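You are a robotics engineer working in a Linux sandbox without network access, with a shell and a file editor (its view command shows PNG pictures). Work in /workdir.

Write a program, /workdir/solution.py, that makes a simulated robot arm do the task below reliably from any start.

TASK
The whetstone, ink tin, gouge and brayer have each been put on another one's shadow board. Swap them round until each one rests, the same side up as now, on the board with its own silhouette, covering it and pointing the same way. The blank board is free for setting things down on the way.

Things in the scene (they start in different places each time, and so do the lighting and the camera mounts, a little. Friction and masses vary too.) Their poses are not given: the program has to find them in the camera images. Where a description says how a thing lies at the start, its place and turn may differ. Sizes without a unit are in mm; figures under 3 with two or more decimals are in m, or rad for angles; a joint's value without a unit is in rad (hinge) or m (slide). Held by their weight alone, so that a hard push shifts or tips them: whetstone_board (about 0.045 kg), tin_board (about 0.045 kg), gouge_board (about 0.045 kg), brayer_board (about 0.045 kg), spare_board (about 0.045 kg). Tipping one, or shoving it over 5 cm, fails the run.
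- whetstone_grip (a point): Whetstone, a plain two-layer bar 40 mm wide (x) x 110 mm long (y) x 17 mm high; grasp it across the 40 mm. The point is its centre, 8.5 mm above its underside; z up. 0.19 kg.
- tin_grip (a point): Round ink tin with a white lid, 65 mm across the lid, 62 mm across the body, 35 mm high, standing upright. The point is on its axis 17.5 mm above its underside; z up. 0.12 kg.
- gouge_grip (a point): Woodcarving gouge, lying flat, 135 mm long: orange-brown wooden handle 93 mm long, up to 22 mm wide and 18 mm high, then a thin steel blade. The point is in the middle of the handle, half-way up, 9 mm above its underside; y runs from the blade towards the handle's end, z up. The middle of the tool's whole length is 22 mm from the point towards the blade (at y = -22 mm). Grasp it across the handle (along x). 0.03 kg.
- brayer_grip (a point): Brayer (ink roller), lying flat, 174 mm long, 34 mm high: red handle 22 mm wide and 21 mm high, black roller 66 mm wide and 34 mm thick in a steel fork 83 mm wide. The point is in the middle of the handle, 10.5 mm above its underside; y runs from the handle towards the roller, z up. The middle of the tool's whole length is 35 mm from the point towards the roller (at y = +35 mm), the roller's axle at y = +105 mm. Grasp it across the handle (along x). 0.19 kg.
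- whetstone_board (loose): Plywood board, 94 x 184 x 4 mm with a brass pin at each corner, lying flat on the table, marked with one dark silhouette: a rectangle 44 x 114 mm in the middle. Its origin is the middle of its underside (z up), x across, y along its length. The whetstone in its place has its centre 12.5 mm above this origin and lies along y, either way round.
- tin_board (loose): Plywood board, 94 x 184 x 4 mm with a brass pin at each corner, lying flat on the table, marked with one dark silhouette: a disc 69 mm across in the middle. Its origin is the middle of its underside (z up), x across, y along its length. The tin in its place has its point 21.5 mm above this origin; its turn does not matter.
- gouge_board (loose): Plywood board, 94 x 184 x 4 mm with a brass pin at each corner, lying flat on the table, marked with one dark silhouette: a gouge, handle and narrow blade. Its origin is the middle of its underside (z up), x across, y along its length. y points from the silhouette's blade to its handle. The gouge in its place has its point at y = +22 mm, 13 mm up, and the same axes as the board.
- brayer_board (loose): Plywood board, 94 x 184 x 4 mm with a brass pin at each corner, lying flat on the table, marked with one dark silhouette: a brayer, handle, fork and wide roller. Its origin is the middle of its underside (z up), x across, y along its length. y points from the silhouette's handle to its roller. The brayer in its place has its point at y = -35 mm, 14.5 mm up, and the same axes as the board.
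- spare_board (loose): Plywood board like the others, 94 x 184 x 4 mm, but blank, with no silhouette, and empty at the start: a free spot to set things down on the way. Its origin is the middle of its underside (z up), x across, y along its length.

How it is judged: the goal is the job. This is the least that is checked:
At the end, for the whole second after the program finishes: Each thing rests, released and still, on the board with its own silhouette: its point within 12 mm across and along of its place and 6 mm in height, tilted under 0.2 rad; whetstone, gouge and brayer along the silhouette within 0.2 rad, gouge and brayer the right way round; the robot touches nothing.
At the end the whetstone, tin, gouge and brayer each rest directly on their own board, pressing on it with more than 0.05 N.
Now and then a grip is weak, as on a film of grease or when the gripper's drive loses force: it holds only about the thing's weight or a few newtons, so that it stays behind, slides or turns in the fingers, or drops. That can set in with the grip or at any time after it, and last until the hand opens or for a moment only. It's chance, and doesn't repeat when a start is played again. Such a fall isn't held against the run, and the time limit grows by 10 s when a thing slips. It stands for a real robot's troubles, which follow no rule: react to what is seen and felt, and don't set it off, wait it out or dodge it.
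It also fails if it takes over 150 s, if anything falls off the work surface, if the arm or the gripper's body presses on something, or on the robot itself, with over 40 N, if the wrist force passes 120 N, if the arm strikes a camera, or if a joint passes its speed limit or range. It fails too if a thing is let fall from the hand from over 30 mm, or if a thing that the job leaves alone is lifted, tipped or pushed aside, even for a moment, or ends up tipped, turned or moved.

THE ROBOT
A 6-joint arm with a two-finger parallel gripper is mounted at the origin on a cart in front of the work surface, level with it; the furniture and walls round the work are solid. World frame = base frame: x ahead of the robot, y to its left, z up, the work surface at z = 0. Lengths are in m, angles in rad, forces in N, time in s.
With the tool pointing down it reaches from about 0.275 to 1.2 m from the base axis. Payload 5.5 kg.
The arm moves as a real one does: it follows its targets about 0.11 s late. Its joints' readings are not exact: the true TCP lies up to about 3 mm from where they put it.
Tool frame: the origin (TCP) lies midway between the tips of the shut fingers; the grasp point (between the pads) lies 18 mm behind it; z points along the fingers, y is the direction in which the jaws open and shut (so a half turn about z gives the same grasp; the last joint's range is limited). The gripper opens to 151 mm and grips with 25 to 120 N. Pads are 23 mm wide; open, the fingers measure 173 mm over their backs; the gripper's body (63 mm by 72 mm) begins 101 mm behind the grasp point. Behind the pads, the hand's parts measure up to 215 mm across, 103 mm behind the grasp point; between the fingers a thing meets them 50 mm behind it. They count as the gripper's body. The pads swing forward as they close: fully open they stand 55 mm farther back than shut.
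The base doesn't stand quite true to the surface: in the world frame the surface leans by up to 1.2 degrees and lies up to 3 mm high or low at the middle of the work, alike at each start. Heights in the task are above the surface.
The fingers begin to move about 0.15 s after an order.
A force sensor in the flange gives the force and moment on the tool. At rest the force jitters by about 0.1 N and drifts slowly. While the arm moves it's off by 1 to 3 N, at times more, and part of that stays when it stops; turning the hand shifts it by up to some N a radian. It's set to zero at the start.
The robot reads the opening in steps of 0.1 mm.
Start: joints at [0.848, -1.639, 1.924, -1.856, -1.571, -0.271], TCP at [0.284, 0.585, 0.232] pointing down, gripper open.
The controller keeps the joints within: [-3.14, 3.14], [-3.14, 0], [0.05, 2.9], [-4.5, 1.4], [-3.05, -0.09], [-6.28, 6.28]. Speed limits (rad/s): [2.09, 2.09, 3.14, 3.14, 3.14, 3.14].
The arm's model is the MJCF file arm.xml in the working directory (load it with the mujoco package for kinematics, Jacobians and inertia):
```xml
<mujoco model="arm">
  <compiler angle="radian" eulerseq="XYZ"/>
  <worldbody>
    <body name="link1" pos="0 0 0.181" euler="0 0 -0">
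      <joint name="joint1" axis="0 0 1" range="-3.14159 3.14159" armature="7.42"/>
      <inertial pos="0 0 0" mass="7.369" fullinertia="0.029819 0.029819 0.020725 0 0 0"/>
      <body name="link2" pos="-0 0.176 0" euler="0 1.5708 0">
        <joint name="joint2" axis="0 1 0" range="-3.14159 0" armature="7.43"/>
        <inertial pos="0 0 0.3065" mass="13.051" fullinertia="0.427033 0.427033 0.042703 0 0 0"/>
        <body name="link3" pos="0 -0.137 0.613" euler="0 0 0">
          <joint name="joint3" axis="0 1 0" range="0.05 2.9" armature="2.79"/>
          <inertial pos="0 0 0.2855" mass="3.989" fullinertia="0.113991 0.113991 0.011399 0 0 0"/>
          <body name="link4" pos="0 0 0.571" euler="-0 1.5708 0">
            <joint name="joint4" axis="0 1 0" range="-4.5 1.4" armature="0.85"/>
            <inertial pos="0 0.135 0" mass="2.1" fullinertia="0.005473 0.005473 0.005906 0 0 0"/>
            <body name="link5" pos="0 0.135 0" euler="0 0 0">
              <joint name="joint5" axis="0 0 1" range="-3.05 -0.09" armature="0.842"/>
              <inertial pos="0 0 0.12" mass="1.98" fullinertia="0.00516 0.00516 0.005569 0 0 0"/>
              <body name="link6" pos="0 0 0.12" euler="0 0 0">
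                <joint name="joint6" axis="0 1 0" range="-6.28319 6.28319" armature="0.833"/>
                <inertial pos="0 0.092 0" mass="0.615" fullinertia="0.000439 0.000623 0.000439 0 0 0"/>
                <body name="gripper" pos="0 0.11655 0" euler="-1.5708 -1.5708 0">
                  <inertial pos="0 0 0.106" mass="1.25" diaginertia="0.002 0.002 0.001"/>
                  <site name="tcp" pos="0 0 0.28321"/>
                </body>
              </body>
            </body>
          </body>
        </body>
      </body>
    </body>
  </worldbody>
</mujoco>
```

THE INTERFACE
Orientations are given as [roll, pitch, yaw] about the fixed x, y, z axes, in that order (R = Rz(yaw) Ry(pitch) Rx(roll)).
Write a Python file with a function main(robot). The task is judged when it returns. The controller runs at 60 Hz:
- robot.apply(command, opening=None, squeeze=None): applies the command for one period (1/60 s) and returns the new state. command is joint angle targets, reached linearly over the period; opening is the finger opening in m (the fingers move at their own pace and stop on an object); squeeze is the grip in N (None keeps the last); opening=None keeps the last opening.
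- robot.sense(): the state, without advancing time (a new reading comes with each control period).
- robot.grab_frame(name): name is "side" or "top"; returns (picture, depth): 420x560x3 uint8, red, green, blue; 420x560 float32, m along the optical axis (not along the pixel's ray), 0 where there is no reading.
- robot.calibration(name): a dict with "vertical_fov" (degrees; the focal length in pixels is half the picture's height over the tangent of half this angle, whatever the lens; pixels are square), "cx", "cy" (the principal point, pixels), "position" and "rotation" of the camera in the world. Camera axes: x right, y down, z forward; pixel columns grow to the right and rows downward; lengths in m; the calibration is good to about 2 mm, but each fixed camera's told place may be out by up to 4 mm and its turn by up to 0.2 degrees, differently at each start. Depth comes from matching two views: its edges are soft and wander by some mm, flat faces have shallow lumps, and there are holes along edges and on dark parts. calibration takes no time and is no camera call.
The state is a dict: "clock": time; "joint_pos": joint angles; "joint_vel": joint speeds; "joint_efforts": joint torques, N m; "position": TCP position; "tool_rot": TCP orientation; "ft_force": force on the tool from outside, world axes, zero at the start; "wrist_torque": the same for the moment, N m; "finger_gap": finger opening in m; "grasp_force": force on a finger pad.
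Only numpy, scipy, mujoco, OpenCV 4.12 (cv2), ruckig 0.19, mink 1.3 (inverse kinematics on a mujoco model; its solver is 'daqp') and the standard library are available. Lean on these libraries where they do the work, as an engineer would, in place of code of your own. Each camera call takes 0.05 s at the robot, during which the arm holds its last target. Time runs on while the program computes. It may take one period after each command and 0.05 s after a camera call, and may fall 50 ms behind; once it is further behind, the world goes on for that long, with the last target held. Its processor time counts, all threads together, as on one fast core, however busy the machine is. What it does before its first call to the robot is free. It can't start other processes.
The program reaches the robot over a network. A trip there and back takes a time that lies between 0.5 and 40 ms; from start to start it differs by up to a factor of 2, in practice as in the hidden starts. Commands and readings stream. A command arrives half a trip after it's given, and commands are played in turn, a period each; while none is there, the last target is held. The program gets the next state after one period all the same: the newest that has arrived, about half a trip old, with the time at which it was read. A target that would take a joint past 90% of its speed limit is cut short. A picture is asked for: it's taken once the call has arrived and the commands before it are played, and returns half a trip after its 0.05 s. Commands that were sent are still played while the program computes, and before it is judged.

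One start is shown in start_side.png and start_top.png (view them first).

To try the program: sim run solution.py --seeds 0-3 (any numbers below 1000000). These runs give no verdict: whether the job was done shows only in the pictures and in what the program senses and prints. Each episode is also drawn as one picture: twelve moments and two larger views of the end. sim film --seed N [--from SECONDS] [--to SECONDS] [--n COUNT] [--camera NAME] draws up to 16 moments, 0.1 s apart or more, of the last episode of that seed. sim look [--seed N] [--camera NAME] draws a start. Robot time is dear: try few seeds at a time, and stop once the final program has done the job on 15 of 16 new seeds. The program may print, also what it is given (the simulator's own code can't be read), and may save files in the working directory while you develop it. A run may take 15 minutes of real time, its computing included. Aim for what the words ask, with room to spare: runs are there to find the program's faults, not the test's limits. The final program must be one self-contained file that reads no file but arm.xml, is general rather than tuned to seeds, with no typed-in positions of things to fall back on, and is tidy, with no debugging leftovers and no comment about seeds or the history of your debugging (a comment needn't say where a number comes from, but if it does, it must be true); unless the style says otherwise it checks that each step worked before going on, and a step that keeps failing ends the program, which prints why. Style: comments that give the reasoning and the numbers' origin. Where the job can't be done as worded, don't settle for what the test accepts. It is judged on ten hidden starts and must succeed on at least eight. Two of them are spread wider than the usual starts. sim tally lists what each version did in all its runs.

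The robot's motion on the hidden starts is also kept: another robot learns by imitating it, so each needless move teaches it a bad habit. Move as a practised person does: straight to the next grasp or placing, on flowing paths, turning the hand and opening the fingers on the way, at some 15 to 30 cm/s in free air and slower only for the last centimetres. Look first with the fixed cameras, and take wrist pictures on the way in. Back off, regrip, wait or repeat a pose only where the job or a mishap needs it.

View /workdir/start_side.png

View /workdir/start_top.png

```bash
cd /workdir; ls -la; cat arm.xml; sim --help; nproc; python -V
```

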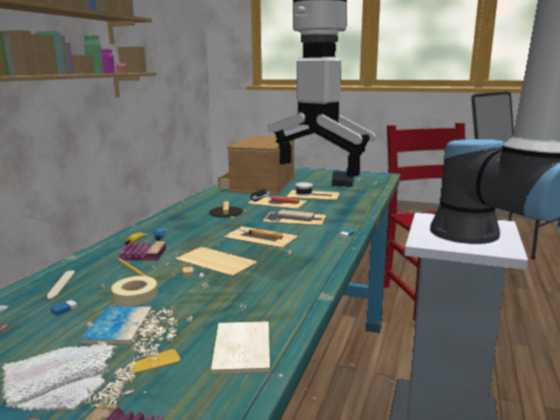

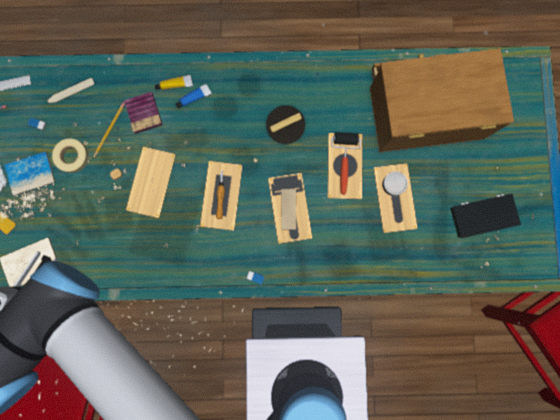

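```text
total 740
drwxr-xr-x  3 agent agent   4096 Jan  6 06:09 .
drwxr-xr-x 23 root  root    4096 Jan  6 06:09 ..
-rw-r--r--  1 agent agent   1917 Jan  1  1970 arm.xml
drwxr-xr-x  2 agent agent   4096 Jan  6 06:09 pics
-rw-r--r--  1 agent agent 327534 Jan  1  1970 start_side.png
-rw-r--r--  1 agent agent 410031 Jan  1  1970 start_top.png
<mujoco model="arm">
  <compiler angle="radian" eulerseq="XYZ"/>
  <worldbody>
    <body name="link1" pos="0 0 0.181" euler="0 0 -0">
      <joint name="joint1" axis="0 0 1" range="-3.14159 3.14159" armature="7.42"/>
      <inertial pos="0 0 0" mass="7.369" fullinertia="0.029819 0.029819 0.020725 0 0 0"/>
      <body name="link2" pos="-0 0.176 0" euler="0 1.5708 0">
        <joint name="joint2" axis="0 1 0" range="-3.14159 0" armature="7.43"/>
        <inertial pos="0 0 0.3065" mass="13.051" fullinertia="0.427033 0.427033 0.042703 0 0 0"/>
        <body name="link3" pos="0 -0.137 0.613" euler="0 0 0">
          <joint name="joint3" axis="0 1 0" range="0.05 2.9" armature="2.79"/>
          <inertial pos="0 0 0.2855" mass="3.989" fullinertia="0.113991 0.113991 0.011399 0 0 0"/>
          <body name="link4" pos="0 0 0.571" euler="-0 1.5708 0">
            <joint name="joint4" axis="0 1 0" range="-4.5 1.4" armature="0.85"/>
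            <inertial pos="0 0.135 0" mass="2.1" fullinertia="0.005473 0.005473 0.005906 0 0 0"/>
            <body name="link5" pos="0 0.135 0" euler="0 0 0">
              <joint name="joint5" axis="0 0 1" range="-3.05 -0.09" armature="0.842"/>
              <inertial pos="0 0 0.12" mass="1.98" fullinertia="0.00516 0.00516 0.005569 0 0 0"/>
              <body name="link6" pos="0 0 0.12" euler="0 0 0">
                <joint name="joint6" axis="0 1 0" range="-6.28319 6.28319" armature="0.833"/>
                <inertial pos="0 0.092 0" mass="0.615" fullinertia="0.000439 0.000623 0.000439 0 0 0"/>
                <body name="gripper" pos="0 0.11655 0" euler="-1.5708 -1.5708 0">
                  <inertial pos="0 0 0.106" mass="1.25" diaginertia="0.002 0.002 0.001"/>
                  <site name="tcp" pos="0 0 0.28321"/>
                </body>
              </body>
            </body>
          </body>
        </body>
      </body>
    </body>
  </worldbody>
</mujoco>usage: sim [-h] {run,look,film,tally} ...

positional arguments:
  {run,look,film,tally}

options:
  -h, --help            show this help message and exit
4
Python 3.13.15
```

```bash
cd /workdir; sim run --help; sim look --help; sim film --help; ls pics; mkdir -p data
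cat > cap.py <<'E'
import numpy as np, pickle, time, os
def main(robot):
    s=robot.sense()
    d={'s':s}
    for n in ('top','side'):
        d[n]=[robot.grab_frame(n) for _ in range(3)]
        d[n+'_cal']=robot.calibration(n)
    k=len(os.listdir('/workdir/data'))
    name='/workdir/data/c%d.pkl'%int(time.time()*1000%1e9)
    pickle.dump(d,open(name,'wb'))
    print(name,s,d['top_cal'],d['side_cal'],robot.sense()['clock'])
E
sim run cap.py --seeds 0-1; ls data
```

```text
usage: sim run [-h] [--seeds SEEDS] [--film] program

positional arguments:
  program

options:
  -h, --help     show this help message and exit
  --seeds SEEDS
  --film
usage: sim look [-h] [--seed SEED] [--camera CAMERA]

options:
  -h, --help       show this help message and exit
  --seed SEED
  --camera CAMERA
usage: sim film [-h] [--seed SEED] [--from START] [--to STOP] [--n N]
                [--camera CAMERA]

options:
  -h, --help       show this help message and exit
  --seed SEED
  --from START
  --to STOP
  --n N
  --camera CAMERA
seed 0: ran (1.66 s)
  peaks (forces smoothed over 0.04 s; joint_speed as a share of its limit): {'wrist_N': 0.03, 'joint_speed': 0.0}
  printed:
    /workdir/data/c215818233.pkl {'clock': 0.0, 'joint_pos': array([ 0.84799851, -1.63870067,  1.92420287, -1.85629947, -1.57079855,
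           -0.27100409]), 'joint_vel': array([ 2.86322107e-04, -1.65134814e-04, -9.98768905e-04, -1.31017325e-05,
           -1.02350033e-03, -6.09277154e-05]), 'joint_efforts': array([-2.63149229e-01, -3.97234031e+01, -4.72678650e+01, -4.59157277e+00,
            8.79569608e-04,  1.94931838e-02]), 'position': array([0.28379179, 0.58479138, 0.23200931]), 'tool_rot': array([ 3.14159026e+00, -3.09999609e-07,  1.11900260e+00]), 'ft_force': array([0., 0., 0.]), 'wrist_torque': array([-4.26050118e-05, -5.99466128e-04,  3.62623295e-04]), 'grasp_force': 0.0, 'finger_gap': 0.150792} {'vertical_fov': 45.93387492050265, 'cx': 279.30031702170436, 'cy': 202.8836301816741, 'position': array([0.38838704, 0.10499097, 1.35606999]), 'rotation': array([-3.04512567, -0.00729838, -1.56668225])} {'vertical_fov': 47.518031484330805, 'cx': 282.96219901033925, 'cy': 208.14708566704203, 'position': array([0.05854113, 1.39423258, 0.46516511]), 'rotation': array([-1.86049691,  0.00806024, -2.82489239])} 0.3583
seed 1: ran (1.66 s)
  peaks (forces smoothed over 0.04 s; joint_speed as a share of its limit): {'wrist_N': 0.03, 'joint_speed': 0.0}
  printed:
    /workdir/data/c215818319.pkl {'clock': 0.0, 'joint_pos': array([ 0.84800038, -1.63869896,  1.92420027, -1.85630133, -1.57079802,
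           -0.27099914]), 'joint_vel': array([-0.00019051,  0.000171  , -0.00089707,  0.00024518,  0.00030337,
            0.00054072]), 'joint_efforts': array([-2.52613882e-01, -3.97871102e+01, -4.72438197e+01, -4.58435786e+00,
            5.45653531e-02,  4.53019026e-02]), 'position': array([0.28379206, 0.58479377, 0.2320102 ]), 'tool_rot': array([ 3.14159003e+00, -3.10606159e-06,  1.11899952e+00]), 'ft_force': array([0., 0., 0.]), 'wrist_torque': array([0.00694815, 0.00463184, 0.00261814]), 'grasp_force': 0.0, 'finger_gap': 0.150792} {'vertical_fov': 45.93387492050265, 'cx': 279.30031702170436, 'cy': 202.8836301816741, 'position': array([0.39062007, 0.09352997, 1.35322273]), 'rotation': array([-3.06965819, -0.01188566, -1.59008415])} {'vertical_fov': 47.518031484330805, 'cx': 282.96219901033925, 'cy': 208.14708566704203, 'position': array([0.07620118, 1.39955519, 0.48799643]), 'rotation': array([-1.88100389e+00,  1.27392651e-03, -2.84001174e+00])} 0.3583
2 run
c215818233.pkl
c215818319.pkl
```

```bash
cd /workdir; mv data/c215818233.pkl data/s0.pkl; mv data/c215818319.pkl data/s1.pkl
sed -i 's/    print(name.*/    print(name)/' cap.py
sim run cap.py --seeds 2-17 > cap.log; python - <<'E'
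import re,os
t=open('cap.log').read()
for s,n in re.findall(r'seed (\d+):.*?(/workdir/data/c\d+.pkl)',t,re.S): os.rename(n,f'/workdir/data/s{s}.pkl')
E
ls data pics
python - <<'E'
import pickle,cv2,numpy as np
ims=[pickle.load(open(f'data/s{i}.pkl','rb'))['top'][0][0][...,::-1] for i in range(18)]
for k in range(2):
    cv2.imwrite(f'm{k}.png',np.vstack([np.hstack(ims[9*k+3*r:9*k+3*r+3]) for r in range(3)]))
E
```

View /workdir/m0.png

View /workdir/m1.png

```text
data:
s0.pkl
s1.pkl
s10.pkl
s11.pkl
s12.pkl
s13.pkl
s14.pkl
s15.pkl
s16.pkl
s17.pkl
s2.pkl
s3.pkl
s4.pkl
s5.pkl
s6.pkl
s7.pkl
s8.pkl
s9.pkl

pics:
```

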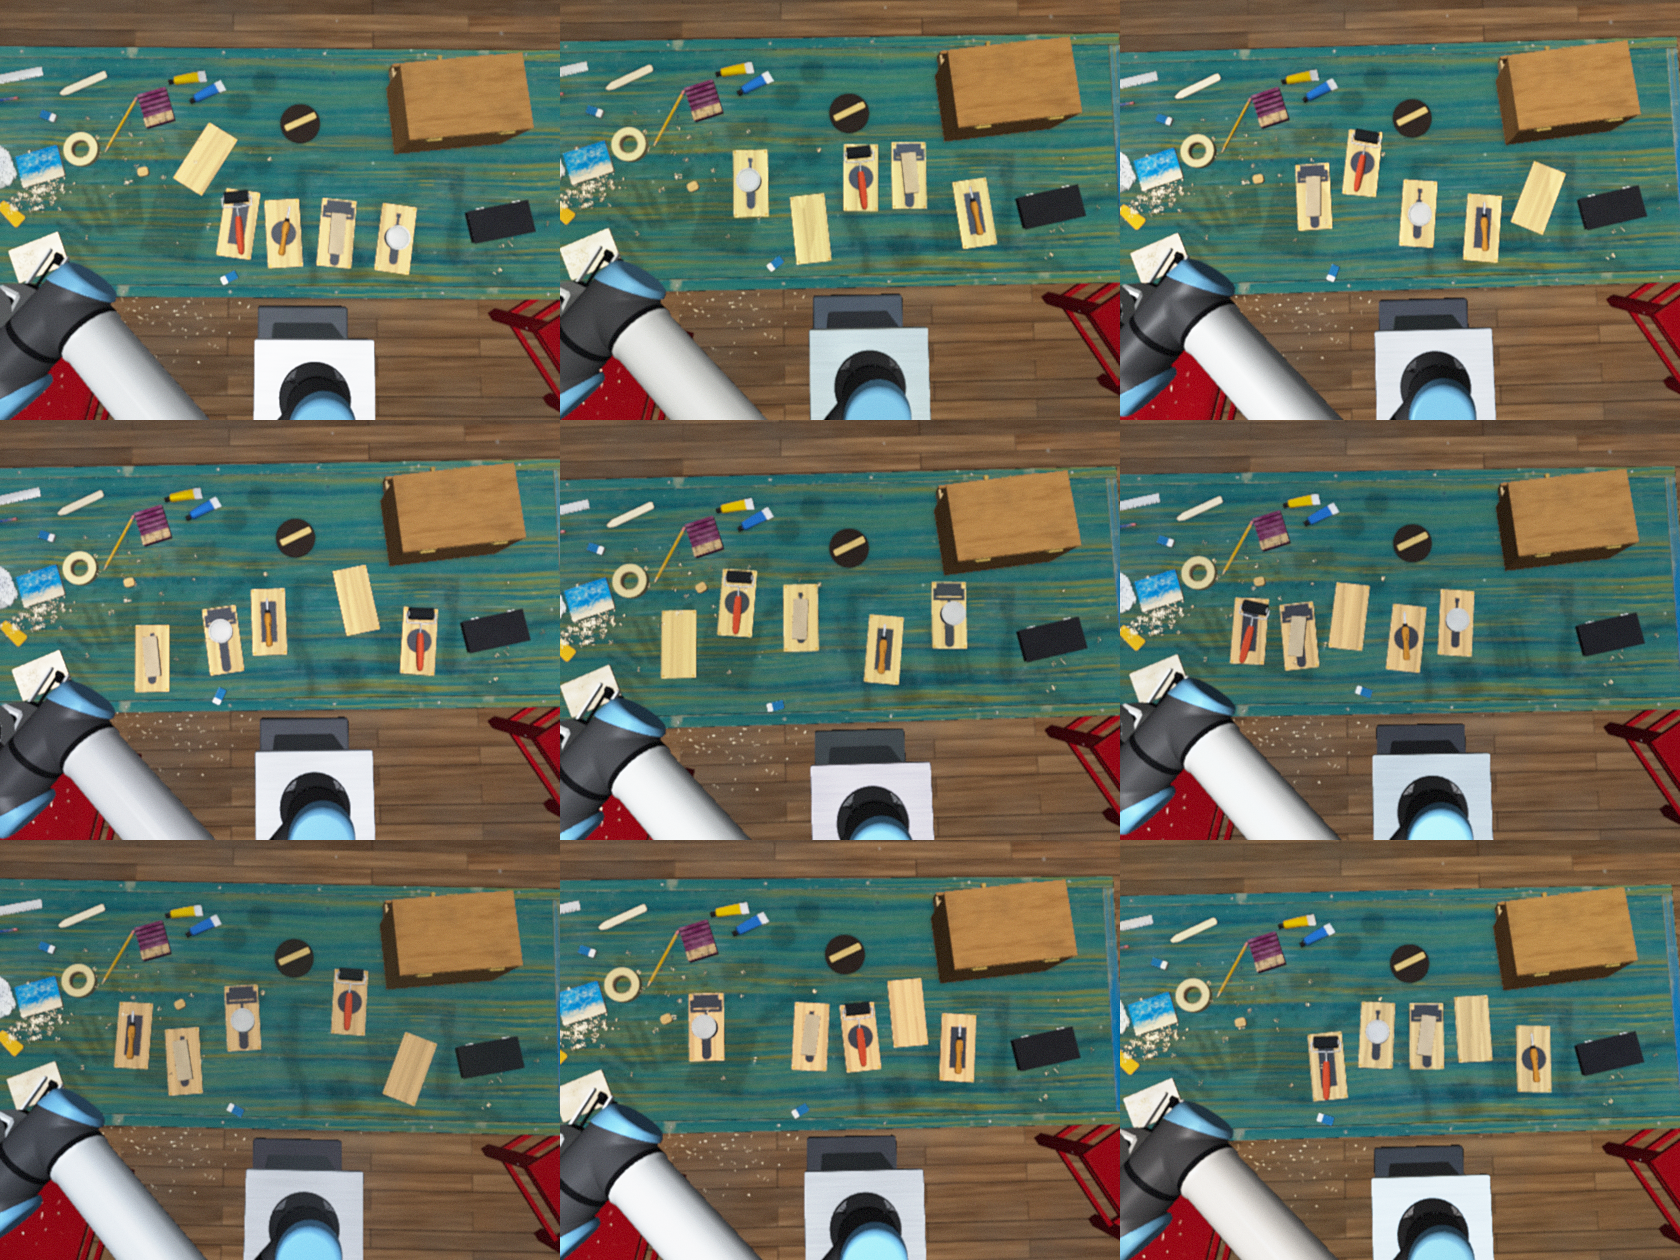

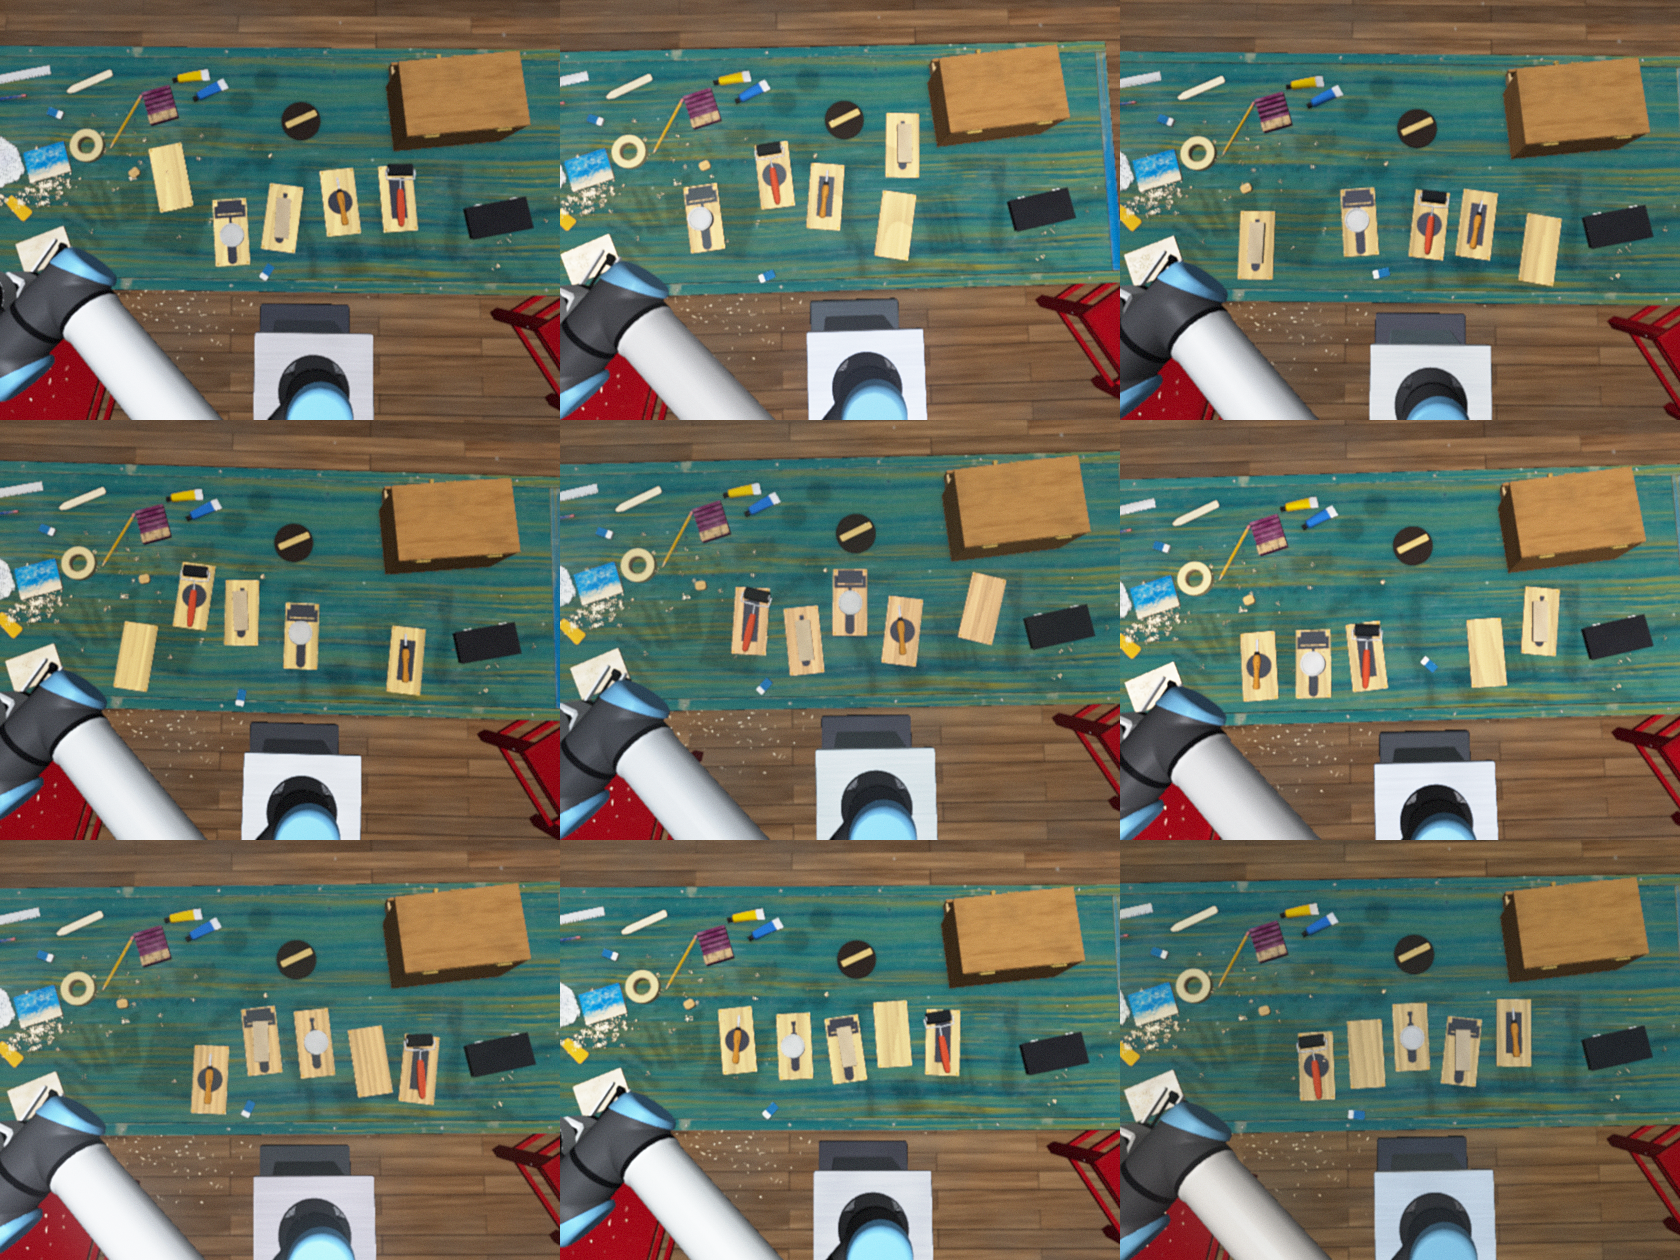

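```bash
cd /workdir; cat > dev.py <<'E'
import pickle,cv2,numpy as np
from scipy.spatial.transform import Rotation as Ro
def load(i): return pickle.load(open(f'data/s{i}.pkl','rb'))
def cam(c):
    return 210/np.tan(np.radians(c['vertical_fov'])/2),c['cx'],c['cy'],Ro.from_euler('xyz',c['rotation']).as_matrix(),c['position']
def cloud(d,c):
    f,cx,cy,R,p=cam(c); v,u=np.mgrid[:420,:560]
    P=np.stack([(u-cx)/f*d,(v-cy)/f*d,d],-1)@R.T+p
    return P
def proj(P,c):
    f,cx,cy,R,p=cam(c); Q=(P-p)@R
    return (Q[...,0]/Q[...,2]*f+cx).astype('f4'),(Q[...,1]/Q[...,2]*f+cy).astype('f4')
E
python - <<'E'
from dev import *
rows=[]
for i in range(18):
    D=load(i);c=D['top_cal'];im,d=D['top'][0]
    P=cloud(d,c); hsv=cv2.cvtColor(im,cv2.COLOR_RGB2HSV)
    m=(d>0)&(hsv[...,0]>60)&(hsv[...,0]<105)&(abs(P[...,2])<.03)&(P[...,0]>.3)&(P[...,0]<.75)&(abs(P[...,1])<.55)
    Q=P[m];A=np.c_[Q[:,0]-.5,Q[:,1],np.ones(len(Q))];co=np.linalg.lstsq(A,Q[:,2],rcond=None)[0]
    c2=D['side_cal'];im2,d2=D['side'][0];P2=cloud(d2,c2);hsv=cv2.cvtColor(im2,cv2.COLOR_RGB2HSV)
    m=(d2>0)&(hsv[...,0]>60)&(hsv[...,0]<105)&(abs(P2[...,2])<.03)&(P2[...,0]>.3)&(P2[...,0]<.75)&(abs(P2[...,1])<.55)
    Q2=P2[m];A2=np.c_[Q2[:,0]-.5,Q2[:,1],np.ones(len(Q2))];co2=np.linalg.lstsq(A2,Q2[:,2],rcond=None)[0]
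    print(i,(co*1e3).round(1),(np.std(A@co-Q[:,2])*1e3).round(1),(co2*1e3).round(1),(np.std(A2@co2-Q2[:,2])*1e3).round(1), np.std(D['top'][0][0].astype(float)-D['top'][1][0]).round(2), 1e3*np.std((D['top'][0][1]-D['top'][1][1])[(d>0)&(D['top'][1][1]>0)&(abs(P[...,2])<.01)]))
    if i in (0,4):
        X,Y=np.meshgrid(np.arange(.72,.28,-.001),np.arange(.6,-.6,-.001),indexing='ij')
        G=np.stack([X,Y,co[0]*(X-.5)+co[1]*Y+co[2]+.004],-1);u,v=proj(G,c)
        rows.append(cv2.remap(im,u,v,cv2.INTER_CUBIC)[...,::-1])
        H=(P[...,2]-co[0]*(P[...,0]-.5)-co[1]*P[...,1]-co[2]).astype('f4')
        h=cv2.applyColorMap(np.clip((H+.01)/.055*255,0,255).astype('u1'),cv2.COLORMAP_TURBO);h[d==0]=0
        rows.append(cv2.remap(h,u,v,cv2.INTER_NEAREST))
cv2.imwrite('r.png',np.vstack(rows))
E
```

View /workdir/r.png

```text
0 [-6.8 -5.7  4.7] 3.7 [-7.5 -4.7 -6.4] 3.6 4.18 4.30846
1 [-8.3 -3.6  4. ] 3.7 [-8.6 -6.7  0.6] 3.1 4.25 4.354213
2 [-3.5 -3.7  4.3] 3.8 [ 0.5 -4.  -5.3] 3.9 4.18 4.4040556
3 [-7.  -8.3  9.3] 3.6 [-8.7 -7.5  5.8] 3.0 4.19 4.4985085
4 [-5.4 -5.3  0.3] 4.1 [-3.  -4.4 -1.3] 3.6 4.25 4.459722
5 [-5.4 -6.   0.4] 4.2 [-4.3 -2.   0.7] 3.5 4.27 4.593727
6 [-2.9 -7.6  5.1] 3.8 [-1.4 -4.6  0.3] 3.6 4.29 4.569224
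7 [-5.6 -6.5  5. ] 3.6 [-5.1 -4.9 -1.3] 3.3 4.26 4.5138197
8 [-5.9 -7.2  9. ] 3.5 [-2.2 -5.8  2.9] 2.8 4.23 4.7967205
9 [-4.6 -5.9  2.3] 3.8 [-9.8 -3.8 -2.4] 3.1 4.27 4.4790406
10 [-6.1 -2.1 -1.8] 4.6 [-6.6 -3.1 -4. ] 3.6 4.13 4.486319
11 [-7.5 -7.3 -3.2] 4.4 [-4.2 -5.5  4.7] 3.0 4.22 4.3622394
12 [-5.6 -4.  -0.7] 4.3 [-0.5 -5.8 -1.2] 3.5 4.29 4.5114274
13 [-2.3 -4.2  7.2] 3.6 [-7.9 -4.6  0.5] 3.7 4.19 4.261979
14 [-6.2 -5.3  8.7] 3.5 [-12.3  -7.3  -2.2] 3.7 4.15 4.375225
15 [-7.1 -4.8 -2.5] 4.9 [-6.3 -4.8 -4.7] 3.1 4.15 4.401514
16 [-8.4 -7.4 -1. ] 4.3 [-4.6 -6.5  2.1] 2.9 4.16 4.477365
17 [-6.5 -6.2  3. ] 3.9 [-4.6 -7.3  4.8] 3.1 4.28 4.366825
```

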